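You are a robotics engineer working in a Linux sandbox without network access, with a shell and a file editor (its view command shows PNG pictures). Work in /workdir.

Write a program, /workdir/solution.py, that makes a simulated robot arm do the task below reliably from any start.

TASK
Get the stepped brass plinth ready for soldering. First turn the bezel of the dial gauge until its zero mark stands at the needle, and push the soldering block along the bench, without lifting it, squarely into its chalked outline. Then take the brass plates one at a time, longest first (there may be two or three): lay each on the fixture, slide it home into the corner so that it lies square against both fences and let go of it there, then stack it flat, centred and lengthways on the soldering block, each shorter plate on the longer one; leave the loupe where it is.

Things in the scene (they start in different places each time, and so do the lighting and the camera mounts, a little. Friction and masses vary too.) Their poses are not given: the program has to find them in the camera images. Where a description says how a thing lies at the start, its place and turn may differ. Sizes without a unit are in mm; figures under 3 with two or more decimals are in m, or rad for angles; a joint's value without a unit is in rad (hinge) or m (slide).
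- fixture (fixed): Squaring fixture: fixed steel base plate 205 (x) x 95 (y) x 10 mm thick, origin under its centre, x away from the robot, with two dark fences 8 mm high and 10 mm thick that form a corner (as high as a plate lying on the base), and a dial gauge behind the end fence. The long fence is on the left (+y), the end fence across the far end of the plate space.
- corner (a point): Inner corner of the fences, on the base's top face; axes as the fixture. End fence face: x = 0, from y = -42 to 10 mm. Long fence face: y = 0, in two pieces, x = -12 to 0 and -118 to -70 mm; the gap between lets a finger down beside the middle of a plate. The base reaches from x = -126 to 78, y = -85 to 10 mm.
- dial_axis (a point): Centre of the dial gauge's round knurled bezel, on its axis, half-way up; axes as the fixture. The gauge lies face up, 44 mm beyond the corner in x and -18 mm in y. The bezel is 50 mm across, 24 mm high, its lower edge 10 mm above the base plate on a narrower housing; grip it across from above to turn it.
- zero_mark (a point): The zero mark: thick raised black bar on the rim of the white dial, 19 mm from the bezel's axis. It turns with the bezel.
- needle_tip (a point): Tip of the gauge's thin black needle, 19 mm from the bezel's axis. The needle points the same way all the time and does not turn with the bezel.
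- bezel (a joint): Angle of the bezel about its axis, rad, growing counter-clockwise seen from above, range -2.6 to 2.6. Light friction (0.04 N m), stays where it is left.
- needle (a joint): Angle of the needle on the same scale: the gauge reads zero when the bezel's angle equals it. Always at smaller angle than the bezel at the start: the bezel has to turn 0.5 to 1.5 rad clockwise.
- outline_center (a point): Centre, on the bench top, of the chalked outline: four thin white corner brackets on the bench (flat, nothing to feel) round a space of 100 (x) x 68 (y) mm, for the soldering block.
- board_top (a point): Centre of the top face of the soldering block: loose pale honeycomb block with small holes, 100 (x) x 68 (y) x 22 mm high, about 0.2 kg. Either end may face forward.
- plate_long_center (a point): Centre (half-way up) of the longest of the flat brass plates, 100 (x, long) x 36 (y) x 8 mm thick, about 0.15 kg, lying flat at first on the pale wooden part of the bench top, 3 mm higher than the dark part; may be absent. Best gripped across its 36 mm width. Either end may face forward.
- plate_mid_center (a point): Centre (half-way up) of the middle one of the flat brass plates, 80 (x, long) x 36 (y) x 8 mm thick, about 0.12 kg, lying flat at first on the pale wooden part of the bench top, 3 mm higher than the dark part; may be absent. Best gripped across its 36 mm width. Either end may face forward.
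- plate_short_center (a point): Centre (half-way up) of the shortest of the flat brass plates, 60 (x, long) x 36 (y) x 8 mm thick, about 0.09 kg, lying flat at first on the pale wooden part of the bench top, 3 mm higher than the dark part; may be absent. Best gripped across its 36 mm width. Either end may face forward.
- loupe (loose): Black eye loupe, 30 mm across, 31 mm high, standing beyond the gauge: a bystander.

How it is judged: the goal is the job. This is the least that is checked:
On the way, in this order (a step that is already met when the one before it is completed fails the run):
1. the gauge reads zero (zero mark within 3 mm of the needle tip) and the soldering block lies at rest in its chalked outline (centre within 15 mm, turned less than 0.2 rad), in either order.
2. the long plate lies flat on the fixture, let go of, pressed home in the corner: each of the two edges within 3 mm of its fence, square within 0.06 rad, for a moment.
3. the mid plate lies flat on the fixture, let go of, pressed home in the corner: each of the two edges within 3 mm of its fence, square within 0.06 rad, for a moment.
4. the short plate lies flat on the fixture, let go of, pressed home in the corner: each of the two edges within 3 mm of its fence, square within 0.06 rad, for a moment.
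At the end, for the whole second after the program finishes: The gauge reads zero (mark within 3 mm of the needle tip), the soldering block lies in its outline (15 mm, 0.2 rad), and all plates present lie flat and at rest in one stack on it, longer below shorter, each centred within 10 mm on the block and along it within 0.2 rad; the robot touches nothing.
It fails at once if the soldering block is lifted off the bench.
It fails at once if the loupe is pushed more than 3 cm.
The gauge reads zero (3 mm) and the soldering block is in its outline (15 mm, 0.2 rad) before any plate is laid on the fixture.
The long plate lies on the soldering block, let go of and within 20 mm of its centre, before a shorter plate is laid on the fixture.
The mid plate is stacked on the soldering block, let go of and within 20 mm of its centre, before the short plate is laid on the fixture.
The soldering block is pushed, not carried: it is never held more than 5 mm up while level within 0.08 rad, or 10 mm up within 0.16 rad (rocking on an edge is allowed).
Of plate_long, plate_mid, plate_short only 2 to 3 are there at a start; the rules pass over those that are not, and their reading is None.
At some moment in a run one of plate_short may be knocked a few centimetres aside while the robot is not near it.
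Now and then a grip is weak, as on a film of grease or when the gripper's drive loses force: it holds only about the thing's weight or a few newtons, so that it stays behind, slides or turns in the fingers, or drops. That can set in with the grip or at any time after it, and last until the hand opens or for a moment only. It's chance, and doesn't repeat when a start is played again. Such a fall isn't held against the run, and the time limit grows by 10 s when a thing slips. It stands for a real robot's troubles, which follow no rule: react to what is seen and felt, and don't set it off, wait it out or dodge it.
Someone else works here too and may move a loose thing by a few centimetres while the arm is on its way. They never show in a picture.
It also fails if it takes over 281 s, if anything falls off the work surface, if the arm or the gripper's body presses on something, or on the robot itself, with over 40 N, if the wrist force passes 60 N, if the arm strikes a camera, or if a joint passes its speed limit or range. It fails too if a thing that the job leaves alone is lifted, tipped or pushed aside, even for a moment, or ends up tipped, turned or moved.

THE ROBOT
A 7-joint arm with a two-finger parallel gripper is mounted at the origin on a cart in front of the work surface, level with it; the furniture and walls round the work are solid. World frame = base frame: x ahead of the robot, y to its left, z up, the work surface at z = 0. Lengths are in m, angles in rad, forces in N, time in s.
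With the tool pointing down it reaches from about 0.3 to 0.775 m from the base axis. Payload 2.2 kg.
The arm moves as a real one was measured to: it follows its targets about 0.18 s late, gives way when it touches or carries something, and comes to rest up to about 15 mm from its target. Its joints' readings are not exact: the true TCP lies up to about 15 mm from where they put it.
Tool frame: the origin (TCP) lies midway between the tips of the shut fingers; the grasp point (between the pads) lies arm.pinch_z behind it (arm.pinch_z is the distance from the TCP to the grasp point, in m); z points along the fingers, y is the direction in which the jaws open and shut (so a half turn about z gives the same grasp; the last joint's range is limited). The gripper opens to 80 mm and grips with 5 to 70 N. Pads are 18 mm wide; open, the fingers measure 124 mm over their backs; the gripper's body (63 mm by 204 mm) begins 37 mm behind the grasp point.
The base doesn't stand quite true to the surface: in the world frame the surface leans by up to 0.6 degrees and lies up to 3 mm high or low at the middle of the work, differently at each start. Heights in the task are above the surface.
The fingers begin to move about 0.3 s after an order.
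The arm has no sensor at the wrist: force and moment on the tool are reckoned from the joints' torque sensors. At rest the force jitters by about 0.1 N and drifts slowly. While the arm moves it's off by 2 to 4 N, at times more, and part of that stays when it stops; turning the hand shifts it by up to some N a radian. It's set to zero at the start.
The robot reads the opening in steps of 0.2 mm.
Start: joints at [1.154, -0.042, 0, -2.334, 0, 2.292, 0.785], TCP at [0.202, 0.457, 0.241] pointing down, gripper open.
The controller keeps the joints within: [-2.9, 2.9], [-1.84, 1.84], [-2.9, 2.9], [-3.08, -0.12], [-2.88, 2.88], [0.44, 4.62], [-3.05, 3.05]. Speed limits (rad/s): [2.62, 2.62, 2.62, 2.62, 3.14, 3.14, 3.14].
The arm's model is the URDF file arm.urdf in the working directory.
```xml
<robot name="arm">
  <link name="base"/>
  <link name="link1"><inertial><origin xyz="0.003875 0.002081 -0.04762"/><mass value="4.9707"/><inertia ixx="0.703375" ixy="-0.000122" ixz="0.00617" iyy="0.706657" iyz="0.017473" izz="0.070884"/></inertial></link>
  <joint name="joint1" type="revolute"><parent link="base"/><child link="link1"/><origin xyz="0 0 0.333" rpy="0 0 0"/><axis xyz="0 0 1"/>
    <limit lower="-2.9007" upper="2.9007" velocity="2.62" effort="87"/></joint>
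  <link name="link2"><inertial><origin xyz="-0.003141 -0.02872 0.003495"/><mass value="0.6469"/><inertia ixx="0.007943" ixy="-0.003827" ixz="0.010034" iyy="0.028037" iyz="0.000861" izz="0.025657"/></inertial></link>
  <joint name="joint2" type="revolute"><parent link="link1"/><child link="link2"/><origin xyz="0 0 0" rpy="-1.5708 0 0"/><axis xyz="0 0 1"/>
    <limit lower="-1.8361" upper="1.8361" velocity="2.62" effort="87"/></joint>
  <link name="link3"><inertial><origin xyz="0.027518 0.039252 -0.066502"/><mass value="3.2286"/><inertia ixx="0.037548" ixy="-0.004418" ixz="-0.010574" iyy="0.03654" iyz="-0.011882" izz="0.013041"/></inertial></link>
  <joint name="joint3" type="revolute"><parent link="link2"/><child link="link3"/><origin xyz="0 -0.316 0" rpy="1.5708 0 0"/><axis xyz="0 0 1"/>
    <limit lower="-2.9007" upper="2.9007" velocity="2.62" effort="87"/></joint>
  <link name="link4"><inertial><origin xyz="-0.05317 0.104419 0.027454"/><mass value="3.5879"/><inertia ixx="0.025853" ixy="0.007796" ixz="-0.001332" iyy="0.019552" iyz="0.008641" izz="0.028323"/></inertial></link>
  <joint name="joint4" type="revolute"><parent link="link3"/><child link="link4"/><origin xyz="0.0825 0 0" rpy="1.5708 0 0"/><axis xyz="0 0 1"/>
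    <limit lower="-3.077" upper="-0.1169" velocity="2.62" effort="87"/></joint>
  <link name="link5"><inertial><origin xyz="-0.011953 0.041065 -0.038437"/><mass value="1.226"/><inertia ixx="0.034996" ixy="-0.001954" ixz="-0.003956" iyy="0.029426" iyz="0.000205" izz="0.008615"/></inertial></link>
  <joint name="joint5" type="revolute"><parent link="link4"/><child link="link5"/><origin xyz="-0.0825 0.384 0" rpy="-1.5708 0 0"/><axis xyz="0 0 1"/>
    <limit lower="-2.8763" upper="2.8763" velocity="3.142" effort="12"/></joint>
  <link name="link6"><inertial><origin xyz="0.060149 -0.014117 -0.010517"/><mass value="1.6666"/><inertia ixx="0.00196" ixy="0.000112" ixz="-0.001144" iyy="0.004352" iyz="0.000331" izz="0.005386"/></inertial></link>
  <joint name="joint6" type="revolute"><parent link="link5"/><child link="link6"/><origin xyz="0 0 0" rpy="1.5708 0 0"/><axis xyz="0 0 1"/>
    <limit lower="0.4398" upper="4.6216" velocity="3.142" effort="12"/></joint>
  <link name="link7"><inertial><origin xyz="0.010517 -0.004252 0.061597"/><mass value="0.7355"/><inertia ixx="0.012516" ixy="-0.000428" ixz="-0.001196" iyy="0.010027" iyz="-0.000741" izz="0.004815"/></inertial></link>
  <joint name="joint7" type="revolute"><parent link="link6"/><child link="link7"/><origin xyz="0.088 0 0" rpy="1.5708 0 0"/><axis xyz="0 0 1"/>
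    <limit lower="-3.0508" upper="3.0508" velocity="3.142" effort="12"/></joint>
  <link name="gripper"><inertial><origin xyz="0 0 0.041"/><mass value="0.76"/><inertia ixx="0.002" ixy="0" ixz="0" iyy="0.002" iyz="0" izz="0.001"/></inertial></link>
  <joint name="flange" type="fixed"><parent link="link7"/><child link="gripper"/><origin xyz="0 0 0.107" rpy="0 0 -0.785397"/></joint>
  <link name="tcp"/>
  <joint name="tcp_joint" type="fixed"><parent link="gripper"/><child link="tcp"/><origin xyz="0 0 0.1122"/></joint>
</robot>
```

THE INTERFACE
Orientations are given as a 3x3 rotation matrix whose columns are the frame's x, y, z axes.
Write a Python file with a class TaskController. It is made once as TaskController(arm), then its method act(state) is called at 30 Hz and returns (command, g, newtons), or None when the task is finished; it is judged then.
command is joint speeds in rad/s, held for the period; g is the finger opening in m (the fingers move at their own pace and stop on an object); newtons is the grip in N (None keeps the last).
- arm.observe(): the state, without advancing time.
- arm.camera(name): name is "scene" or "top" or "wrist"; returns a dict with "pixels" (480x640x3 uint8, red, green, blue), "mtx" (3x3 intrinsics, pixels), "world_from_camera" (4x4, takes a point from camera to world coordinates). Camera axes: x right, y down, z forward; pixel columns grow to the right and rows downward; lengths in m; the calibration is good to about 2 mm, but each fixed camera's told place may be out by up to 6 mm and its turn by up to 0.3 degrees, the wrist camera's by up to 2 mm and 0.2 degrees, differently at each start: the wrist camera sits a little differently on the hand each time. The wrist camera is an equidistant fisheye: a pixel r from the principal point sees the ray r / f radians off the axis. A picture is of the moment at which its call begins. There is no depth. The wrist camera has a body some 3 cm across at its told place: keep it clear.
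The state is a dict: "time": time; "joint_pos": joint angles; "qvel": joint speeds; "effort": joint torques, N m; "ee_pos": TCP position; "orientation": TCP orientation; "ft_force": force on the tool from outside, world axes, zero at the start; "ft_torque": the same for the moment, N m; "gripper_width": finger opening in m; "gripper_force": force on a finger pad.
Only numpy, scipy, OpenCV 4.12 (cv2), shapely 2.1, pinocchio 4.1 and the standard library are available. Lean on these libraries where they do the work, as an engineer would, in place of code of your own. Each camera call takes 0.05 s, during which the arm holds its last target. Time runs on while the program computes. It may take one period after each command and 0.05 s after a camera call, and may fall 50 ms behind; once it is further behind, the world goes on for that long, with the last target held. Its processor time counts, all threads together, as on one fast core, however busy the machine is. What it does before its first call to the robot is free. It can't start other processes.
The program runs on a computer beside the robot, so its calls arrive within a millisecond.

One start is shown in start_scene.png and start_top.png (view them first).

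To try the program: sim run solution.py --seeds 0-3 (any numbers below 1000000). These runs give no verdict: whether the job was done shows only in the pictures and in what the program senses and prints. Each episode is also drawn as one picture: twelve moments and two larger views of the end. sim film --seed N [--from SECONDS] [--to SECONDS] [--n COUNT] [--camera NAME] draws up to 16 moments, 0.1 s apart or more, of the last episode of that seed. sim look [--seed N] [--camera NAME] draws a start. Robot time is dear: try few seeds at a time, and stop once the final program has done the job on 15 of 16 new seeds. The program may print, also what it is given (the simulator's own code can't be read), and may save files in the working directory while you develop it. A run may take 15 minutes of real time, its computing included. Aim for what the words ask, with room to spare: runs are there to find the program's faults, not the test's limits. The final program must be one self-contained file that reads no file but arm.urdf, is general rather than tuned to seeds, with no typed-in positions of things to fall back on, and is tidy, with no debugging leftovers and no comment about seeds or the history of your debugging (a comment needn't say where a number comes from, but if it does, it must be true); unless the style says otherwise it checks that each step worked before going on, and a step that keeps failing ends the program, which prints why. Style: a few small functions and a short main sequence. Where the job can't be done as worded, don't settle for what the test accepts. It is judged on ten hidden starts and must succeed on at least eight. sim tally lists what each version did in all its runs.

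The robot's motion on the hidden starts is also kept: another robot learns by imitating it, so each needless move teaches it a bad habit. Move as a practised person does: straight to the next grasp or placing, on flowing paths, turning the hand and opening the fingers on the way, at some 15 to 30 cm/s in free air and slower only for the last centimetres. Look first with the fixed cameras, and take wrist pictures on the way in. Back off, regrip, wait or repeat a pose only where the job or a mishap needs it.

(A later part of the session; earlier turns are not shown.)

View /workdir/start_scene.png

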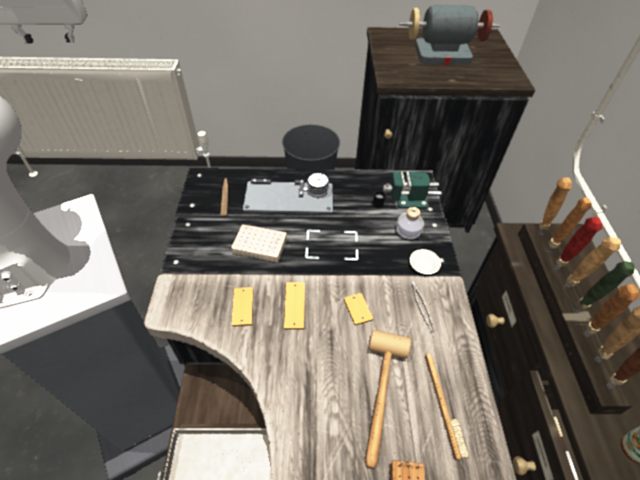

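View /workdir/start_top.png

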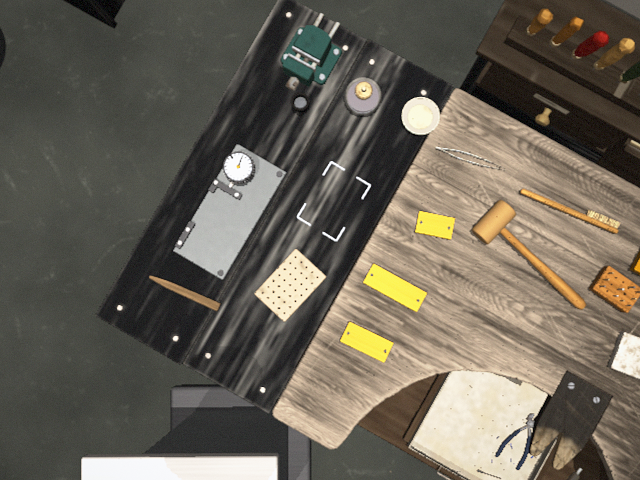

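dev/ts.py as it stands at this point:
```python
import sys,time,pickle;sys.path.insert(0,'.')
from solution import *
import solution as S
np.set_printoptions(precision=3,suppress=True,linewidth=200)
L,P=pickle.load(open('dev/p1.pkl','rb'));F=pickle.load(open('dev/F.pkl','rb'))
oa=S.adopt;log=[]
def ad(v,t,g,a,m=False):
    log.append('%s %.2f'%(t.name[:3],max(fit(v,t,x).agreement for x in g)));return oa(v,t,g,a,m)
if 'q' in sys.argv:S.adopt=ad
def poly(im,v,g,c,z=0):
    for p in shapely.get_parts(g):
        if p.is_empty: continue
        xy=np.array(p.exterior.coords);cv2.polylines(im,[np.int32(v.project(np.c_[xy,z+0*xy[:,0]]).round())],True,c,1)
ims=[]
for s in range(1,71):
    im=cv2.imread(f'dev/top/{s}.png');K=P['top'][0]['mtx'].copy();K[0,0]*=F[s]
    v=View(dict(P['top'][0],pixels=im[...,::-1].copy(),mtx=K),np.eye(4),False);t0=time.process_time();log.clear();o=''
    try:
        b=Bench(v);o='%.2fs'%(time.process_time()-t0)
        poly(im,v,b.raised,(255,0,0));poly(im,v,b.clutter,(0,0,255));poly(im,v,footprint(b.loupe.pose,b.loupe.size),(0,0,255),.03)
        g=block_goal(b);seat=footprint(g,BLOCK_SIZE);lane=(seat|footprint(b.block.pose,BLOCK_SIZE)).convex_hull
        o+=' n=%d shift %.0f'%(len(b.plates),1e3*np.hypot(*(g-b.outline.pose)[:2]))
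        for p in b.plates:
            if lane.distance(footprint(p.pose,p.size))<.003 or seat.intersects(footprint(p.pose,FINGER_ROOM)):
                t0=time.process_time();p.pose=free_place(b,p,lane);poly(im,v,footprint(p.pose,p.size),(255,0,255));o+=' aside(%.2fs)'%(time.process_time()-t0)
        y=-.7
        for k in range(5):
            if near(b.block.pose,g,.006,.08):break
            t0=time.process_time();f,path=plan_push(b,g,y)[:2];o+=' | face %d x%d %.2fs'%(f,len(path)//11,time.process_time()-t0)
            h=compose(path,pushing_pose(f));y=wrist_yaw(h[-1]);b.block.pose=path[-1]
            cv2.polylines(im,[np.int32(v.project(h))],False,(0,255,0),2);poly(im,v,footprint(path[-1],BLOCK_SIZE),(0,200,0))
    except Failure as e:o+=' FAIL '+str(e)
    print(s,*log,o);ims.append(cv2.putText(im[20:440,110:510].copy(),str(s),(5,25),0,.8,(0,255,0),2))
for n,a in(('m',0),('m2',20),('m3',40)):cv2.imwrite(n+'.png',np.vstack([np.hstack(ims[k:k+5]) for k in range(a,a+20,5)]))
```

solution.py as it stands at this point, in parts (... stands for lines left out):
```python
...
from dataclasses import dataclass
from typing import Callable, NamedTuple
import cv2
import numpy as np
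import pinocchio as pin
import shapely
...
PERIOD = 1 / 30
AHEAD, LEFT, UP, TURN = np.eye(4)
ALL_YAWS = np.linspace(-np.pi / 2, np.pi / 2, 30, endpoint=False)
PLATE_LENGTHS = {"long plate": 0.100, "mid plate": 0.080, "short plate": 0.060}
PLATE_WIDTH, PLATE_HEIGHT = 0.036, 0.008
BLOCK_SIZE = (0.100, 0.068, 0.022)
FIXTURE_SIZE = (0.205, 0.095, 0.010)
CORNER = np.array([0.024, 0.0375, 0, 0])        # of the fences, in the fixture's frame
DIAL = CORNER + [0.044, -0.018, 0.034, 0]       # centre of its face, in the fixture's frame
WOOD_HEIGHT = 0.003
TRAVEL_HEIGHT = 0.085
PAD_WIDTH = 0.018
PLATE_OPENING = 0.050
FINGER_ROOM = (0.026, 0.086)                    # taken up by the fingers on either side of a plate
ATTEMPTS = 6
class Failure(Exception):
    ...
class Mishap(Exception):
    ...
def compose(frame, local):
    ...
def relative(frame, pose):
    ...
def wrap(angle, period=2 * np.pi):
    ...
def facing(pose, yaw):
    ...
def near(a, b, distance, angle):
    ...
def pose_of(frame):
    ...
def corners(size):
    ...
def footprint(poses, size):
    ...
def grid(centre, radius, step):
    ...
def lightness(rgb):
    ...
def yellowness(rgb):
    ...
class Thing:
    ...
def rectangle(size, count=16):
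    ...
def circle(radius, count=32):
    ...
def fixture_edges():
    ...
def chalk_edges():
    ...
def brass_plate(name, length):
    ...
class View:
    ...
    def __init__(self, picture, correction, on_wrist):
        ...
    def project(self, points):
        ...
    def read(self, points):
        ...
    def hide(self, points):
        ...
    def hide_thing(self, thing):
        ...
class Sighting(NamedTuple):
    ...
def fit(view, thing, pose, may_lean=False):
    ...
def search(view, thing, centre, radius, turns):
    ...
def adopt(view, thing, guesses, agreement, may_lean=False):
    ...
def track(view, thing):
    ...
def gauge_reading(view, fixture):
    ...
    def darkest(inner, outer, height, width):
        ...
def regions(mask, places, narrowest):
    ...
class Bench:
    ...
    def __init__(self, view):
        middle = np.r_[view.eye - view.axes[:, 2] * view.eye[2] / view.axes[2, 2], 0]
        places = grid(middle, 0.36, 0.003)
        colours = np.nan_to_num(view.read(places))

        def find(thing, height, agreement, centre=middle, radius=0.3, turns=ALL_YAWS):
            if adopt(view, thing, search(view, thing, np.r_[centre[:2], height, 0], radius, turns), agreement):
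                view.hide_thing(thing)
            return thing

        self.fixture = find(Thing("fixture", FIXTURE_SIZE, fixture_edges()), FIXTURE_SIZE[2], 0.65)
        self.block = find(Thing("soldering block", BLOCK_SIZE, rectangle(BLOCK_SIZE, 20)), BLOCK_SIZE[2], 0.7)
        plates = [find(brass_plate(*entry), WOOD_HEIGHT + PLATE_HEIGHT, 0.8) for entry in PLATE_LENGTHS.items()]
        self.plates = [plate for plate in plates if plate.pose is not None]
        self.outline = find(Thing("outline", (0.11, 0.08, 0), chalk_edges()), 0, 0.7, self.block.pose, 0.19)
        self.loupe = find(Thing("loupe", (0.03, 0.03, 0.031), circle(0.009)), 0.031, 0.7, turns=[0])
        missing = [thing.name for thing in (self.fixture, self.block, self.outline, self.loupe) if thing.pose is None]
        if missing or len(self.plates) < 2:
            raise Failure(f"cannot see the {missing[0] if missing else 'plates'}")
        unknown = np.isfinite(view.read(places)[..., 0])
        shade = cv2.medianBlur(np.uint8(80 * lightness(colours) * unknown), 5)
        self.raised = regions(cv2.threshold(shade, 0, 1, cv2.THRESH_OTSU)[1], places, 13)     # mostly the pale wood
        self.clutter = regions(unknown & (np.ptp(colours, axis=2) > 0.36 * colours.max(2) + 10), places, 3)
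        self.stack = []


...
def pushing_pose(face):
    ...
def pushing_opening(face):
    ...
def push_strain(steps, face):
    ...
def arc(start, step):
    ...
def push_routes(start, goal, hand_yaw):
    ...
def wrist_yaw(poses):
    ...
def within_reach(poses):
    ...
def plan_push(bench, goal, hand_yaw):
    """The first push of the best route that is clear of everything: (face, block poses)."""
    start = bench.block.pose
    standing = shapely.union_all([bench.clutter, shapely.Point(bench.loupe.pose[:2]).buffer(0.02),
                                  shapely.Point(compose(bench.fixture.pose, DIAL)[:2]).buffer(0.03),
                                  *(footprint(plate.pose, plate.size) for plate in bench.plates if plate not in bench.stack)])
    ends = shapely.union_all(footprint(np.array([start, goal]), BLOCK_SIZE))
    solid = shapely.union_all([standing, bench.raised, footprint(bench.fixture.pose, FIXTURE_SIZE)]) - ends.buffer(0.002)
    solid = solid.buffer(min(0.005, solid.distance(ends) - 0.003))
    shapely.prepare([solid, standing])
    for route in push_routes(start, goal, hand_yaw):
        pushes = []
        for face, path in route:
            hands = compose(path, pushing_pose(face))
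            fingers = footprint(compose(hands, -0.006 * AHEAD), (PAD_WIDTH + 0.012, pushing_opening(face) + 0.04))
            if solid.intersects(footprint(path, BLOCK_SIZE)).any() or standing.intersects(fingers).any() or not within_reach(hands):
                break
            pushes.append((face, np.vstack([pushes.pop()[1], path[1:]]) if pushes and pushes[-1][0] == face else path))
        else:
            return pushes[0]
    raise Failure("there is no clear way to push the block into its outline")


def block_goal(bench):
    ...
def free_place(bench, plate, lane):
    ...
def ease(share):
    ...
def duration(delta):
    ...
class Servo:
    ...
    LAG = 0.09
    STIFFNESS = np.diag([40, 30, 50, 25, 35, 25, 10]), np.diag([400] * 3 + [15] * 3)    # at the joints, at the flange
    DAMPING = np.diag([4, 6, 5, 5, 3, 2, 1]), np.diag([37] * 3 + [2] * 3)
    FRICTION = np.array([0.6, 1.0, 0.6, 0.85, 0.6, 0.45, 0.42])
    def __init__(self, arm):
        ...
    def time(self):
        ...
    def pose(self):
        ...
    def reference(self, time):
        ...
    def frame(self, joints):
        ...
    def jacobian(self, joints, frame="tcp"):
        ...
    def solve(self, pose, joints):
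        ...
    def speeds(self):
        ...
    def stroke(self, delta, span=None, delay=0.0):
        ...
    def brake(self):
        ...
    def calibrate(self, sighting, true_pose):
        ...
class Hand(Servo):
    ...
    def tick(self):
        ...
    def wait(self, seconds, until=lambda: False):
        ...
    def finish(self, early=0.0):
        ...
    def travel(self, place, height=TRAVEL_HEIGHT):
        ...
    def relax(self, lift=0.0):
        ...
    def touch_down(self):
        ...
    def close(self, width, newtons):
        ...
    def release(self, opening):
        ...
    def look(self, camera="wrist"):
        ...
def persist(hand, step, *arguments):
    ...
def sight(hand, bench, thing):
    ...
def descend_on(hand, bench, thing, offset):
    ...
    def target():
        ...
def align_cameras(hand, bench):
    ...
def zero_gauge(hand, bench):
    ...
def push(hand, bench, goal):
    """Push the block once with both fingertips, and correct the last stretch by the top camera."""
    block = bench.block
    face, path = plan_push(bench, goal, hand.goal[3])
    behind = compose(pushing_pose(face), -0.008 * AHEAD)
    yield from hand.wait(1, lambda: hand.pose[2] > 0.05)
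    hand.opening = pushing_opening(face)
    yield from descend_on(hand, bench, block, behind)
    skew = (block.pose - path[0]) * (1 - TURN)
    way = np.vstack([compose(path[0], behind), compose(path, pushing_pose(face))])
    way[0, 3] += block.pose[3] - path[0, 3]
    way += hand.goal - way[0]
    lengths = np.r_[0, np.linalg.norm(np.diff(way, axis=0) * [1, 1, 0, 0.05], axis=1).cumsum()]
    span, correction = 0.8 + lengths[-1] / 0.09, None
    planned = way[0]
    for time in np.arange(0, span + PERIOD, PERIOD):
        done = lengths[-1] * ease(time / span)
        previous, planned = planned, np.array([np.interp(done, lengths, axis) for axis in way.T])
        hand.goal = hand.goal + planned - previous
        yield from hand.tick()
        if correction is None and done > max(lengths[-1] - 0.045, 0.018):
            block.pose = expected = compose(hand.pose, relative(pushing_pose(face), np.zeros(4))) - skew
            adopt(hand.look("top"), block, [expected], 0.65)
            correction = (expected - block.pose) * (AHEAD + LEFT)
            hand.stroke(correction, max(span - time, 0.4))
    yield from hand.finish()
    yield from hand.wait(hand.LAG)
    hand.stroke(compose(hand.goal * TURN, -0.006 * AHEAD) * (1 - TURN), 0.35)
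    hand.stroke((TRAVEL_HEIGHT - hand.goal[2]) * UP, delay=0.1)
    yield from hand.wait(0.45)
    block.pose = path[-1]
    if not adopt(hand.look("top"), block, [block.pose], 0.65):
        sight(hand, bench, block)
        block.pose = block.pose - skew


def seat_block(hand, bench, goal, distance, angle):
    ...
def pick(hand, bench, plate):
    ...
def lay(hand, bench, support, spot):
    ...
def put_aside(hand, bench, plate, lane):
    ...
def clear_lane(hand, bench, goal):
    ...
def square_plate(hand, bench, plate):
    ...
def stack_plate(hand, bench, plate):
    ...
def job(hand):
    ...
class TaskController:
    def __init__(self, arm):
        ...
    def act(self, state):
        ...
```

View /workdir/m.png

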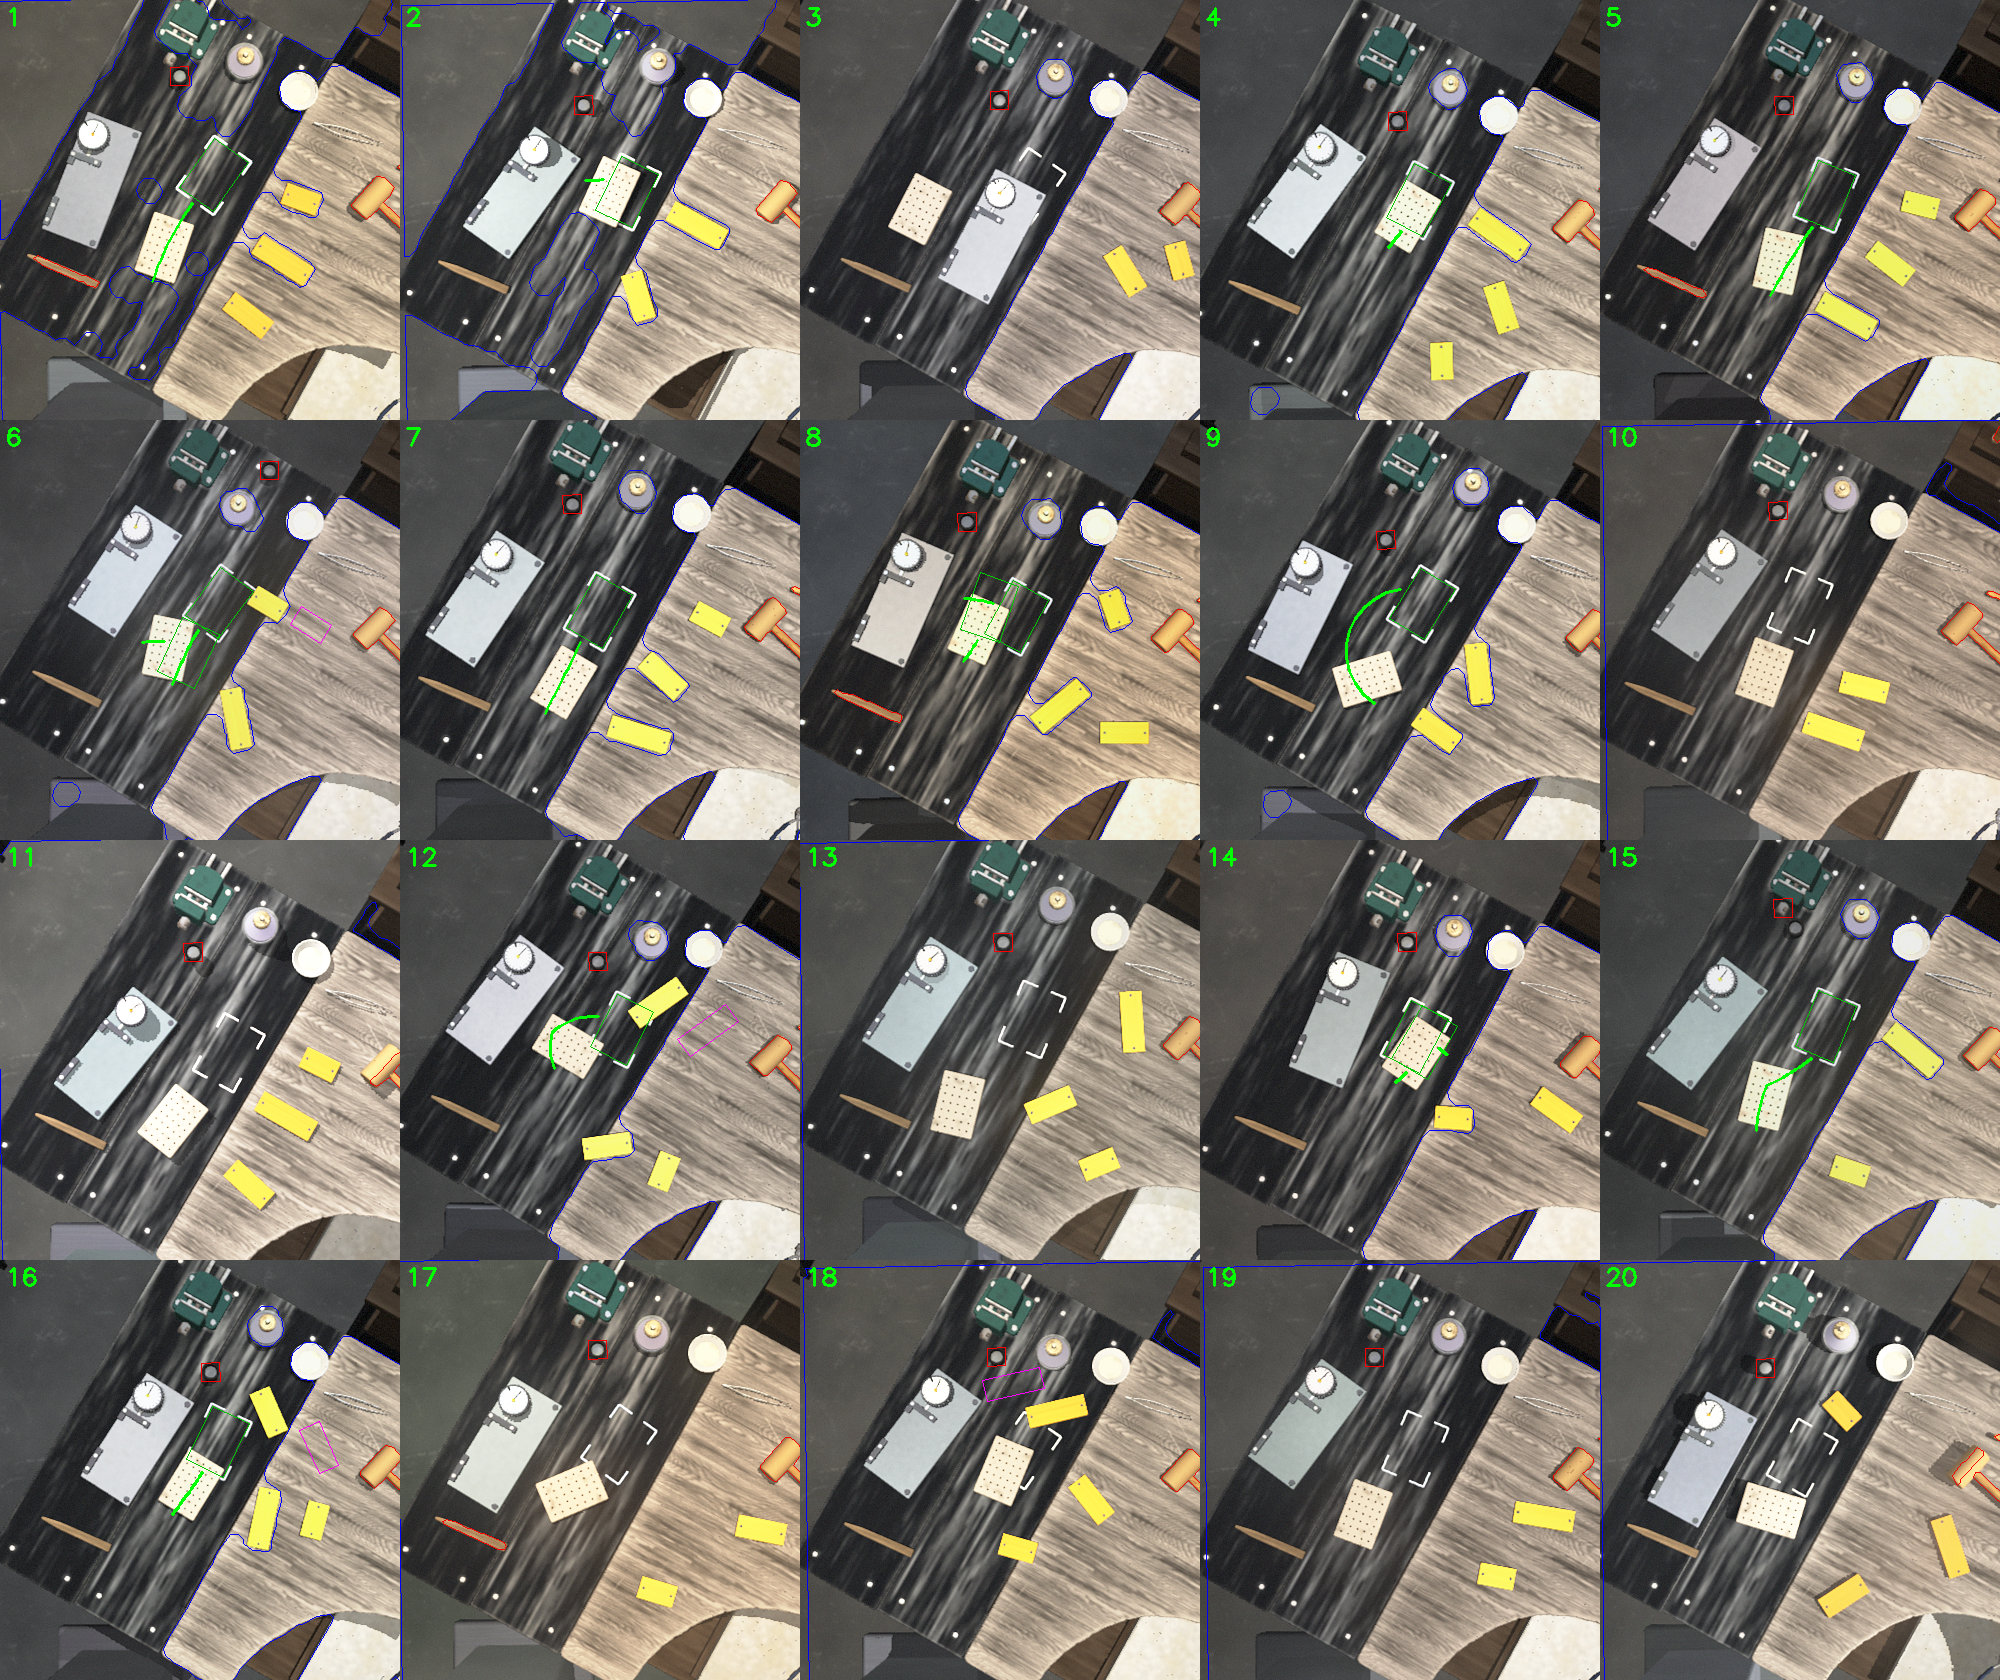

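```bash
cd /workdir && cat > dev/ed.py <<'E'
def sub(*pairs,f='/workdir/solution.py'):
    s=open(f).read()
    for a,b in zip(pairs[::2],pairs[1::2]):
        assert s.count(a)==1,(s.count(a),a)
        s=s.replace(a,b)
    open(f,'w').write(s)
def between(a,b,new,f='/workdir/solution.py'):
    s=open(f).read();assert s.count(a)==1,a;i=s.index(a);j=s.index(b,i+1)
    open(f,'w').write(s[:i]+new+s[j:])
E
cd dev; python3 - <<'E'
from ed import *
between('        self.loupe = find(','        self.stack = []','''        missing = [thing.name for thing in (self.fixture, self.block, self.outline) if thing.pose is None]
        if missing or len(self.plates) < 2:
            raise Failure(f"cannot see the {missing[0] if missing else 'plates'}")
        lenses = [find(Thing("loupe or its like", (0.03, 0.03, 0.031), circle(0.0095)), 0.031, 0.7, turns=[0]) for _ in range(3)]
        rest = np.isfinite(view.read(places)[..., 0])
        grey = cv2.medianBlur(np.uint8(colours.mean(2) * rest), 5)
        self.raised = regions(grey > cv2.threshold(grey[rest], 0, 1, cv2.THRESH_OTSU)[0], places, 11)       # mostly the pale wood
        tint = rest * np.ptp(colours, axis=2) / (colours.max(2) + 40)
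        self.clutter = shapely.union_all([regions(tint > 0.33, places, 3), regions(tint > 0.24, places, 3) - self.raised.buffer(0.02),
                                          *(shapely.Point(lens.pose[:2]).buffer(0.02) for lens in lenses if lens.pose is not None)])
''')
sub('WOOD_HEIGHT + PLATE_HEIGHT, 0.8) for','WOOD_HEIGHT + PLATE_HEIGHT, 0.86) for',
'''[bench.clutter, shapely.Point(bench.loupe.pose[:2]).buffer(0.02),
                                  shapely''','[bench.clutter, shapely',
'        hand.goal = hand.goal + planned - previous\n','        hand.stroke(planned - previous, 0.25)\n')
sub(";poly(im,v,footprint(b.loupe.pose,b.loupe.size),(0,0,255),.03)","",f='ts.py')
E
cd ..; OMP_NUM_THREADS=1 python3 dev/ts.py
```

View /workdir/m2.png

```text
1 0.73s n=3 shift 0 | face 0 x1 0.10s
2 0.72s n=2 shift 0 | face 3 x1 0.07s
3 0.73s FAIL the fixture stands on the outline, so the block cannot be pushed into it
4 0.72s n=3 shift 0 | face 0 x1 0.06s
5 0.73s n=3 shift 0 | face 0 x1 0.06s
6 0.71s n=2 shift 0 aside(0.01s) | face 3 x1 0.06s | face 0 x1 0.06s
7 0.72s n=3 shift 0 | face 0 x1 0.07s
8 0.72s n=3 shift 0 | face 0 x1 0.06s | face 3 x1 0.06s
9 0.70s n=2 shift 0 | face 1 x1 0.06s
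10 0.71s n=2 shift 0 | face 0 x1 0.07s
11 0.72s n=3 shift 0 | face 0 x1 0.07s
12 0.71s n=3 shift 0 aside(0.01s) | face 3 x2 0.06s
13 0.71s n=3 shift 0 | face 0 x2 0.06s
14 0.72s n=2 shift 0 | face 0 x1 0.06s | face 1 x1 0.07s
15 0.71s n=2 shift 0 | face 0 x2 0.06s
16 0.72s n=3 shift 0 aside(0.01s) | face 0 x1 0.06s
17 0.71s n=2 shift 0 | face 0 x1 0.06s
18 0.70s n=3 shift 0 aside(0.01s) | face 0 x1 0.06s | face 3 x1 0.06s
19 0.70s n=2 shift 0 | face 0 x1 0.06s
20 0.71s n=3 shift 0 | face 3 x1 0.06s | face 2 x1 0.06s
21 0.71s n=3 shift 0 aside(0.01s) | face 3 x1 0.11s | face 2 x1 0.06s
22 0.70s n=3 shift 0 | face 0 x2 0.06s
23 0.72s n=2 shift 0 | face 0 x2 0.06s
24 0.70s n=2 shift 0 | face 3 x1 0.06s | face 1 x1 0.06s
25 0.71s n=2 shift 0 | face 0 x1 0.07s
26 0.71s n=3 shift 0 | face 0 x1 0.06s
27 0.71s n=3 shift 0 | face 0 x1 0.07s | face 3 x1 0.07s
28 0.73s n=3 shift 0 | face 3 x1 0.06s | face 0 x1 0.06s
29 0.73s n=3 shift 0 | face 0 x1 0.07s
30 0.74s n=2 shift 0 | face 0 x1 0.06s
31 0.74s n=3 shift 0 | face 0 x1 0.07s
32 0.74s n=2 shift 0 | face 0 x1 0.06s
33 0.72s n=2 shift 0 | face 0 x1 0.07s
34 0.73s n=3 shift 0 | face 3 x1 0.08s | face 0 x1 0.07s
35 0.72s n=2 shift 0 | face 0 x1 0.07s | face 3 x1 0.07s
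36 0.74s n=2 shift 0 | face 0 x1 0.06s
37 0.74s n=2 shift 0 aside(0.01s) | face 0 x1 0.07s
38 0.73s n=2 shift 0 aside(0.01s) | face 0 x1 0.06s
39 0.73s n=2 shift 0 | face 0 x2 0.07s
40 0.74s n=2 shift 0 | face 3 x1 0.06s | face 1 x1 0.06s
41 0.73s n=2 shift 0 | face 0 x1 0.07s
42 0.74s n=3 shift 0 | face 0 x1 0.06s
43 0.73s n=2 shift 0 | face 0 x1 0.06s
44 0.72s n=2 shift 0 | face 0 x2 0.06s
45 0.73s n=3 shift 0 | face 0 x1 0.07s
46 0.73s n=2 shift 0 | face 3 x1 0.06s | face 0 x1 0.06s
47 0.73s n=3 shift 0 aside(0.01s) | face 0 x1 0.06s
48 0.74s n=2 shift 0 | face 0 x1 0.06s | face 3 x1 0.07s
49 0.73s n=3 shift 0 | face 1 x1 0.06s | face 0 x1 0.07s
50 0.72s n=3 shift 0 | face 0 x1 0.06s
51 0.72s n=2 shift 0 | face 0 x1 0.06s
52 0.72s n=2 shift 0 aside(0.01s) | face 1 x2 0.06s
53 0.72s n=2 shift 0 | face 0 x1 0.07s | face 1 x1 0.07s
54 0.73s n=2 shift 0 | face 0 x1 0.06s
55 0.73s n=3 shift 0 aside(0.01s) | face 0 x1 0.07s
56 0.72s n=3 shift 0 | face 0 x2 0.07s
57 0.71s n=2 shift 0 | face 3 x2 0.06s
58 0.72s n=2 shift 0 | face 0 x1 0.06s
59 0.73s n=2 shift 0 | face 0 x1 0.06s
60 0.72s n=3 shift 0 | face 0 x1 0.06s
61 0.72s n=2 shift 0 | face 0 x1 0.07s
62 0.74s n=2 shift 0 | face 0 x1 0.06s
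63 0.74s n=2 shift 0 | face 3 x1 0.07s | face 0 x1 0.07s
64 0.73s n=3 shift 0 | face 0 x1 0.06s
65 0.73s n=2 shift 0 | face 0 x1 0.07s
66 0.73s n=3 shift 0 | face 0 x1 0.06s
67 0.73s n=3 shift 0 | face 0 x1 0.07s
68 0.73s n=3 shift 0 aside(0.01s) | face 0 x1 0.06s | face 3 x1 0.07s
69 0.75s n=3 shift 0 | face 0 x1 0.07s
70 0.74s n=3 shift 0 | face 3 x2 0.06s
```

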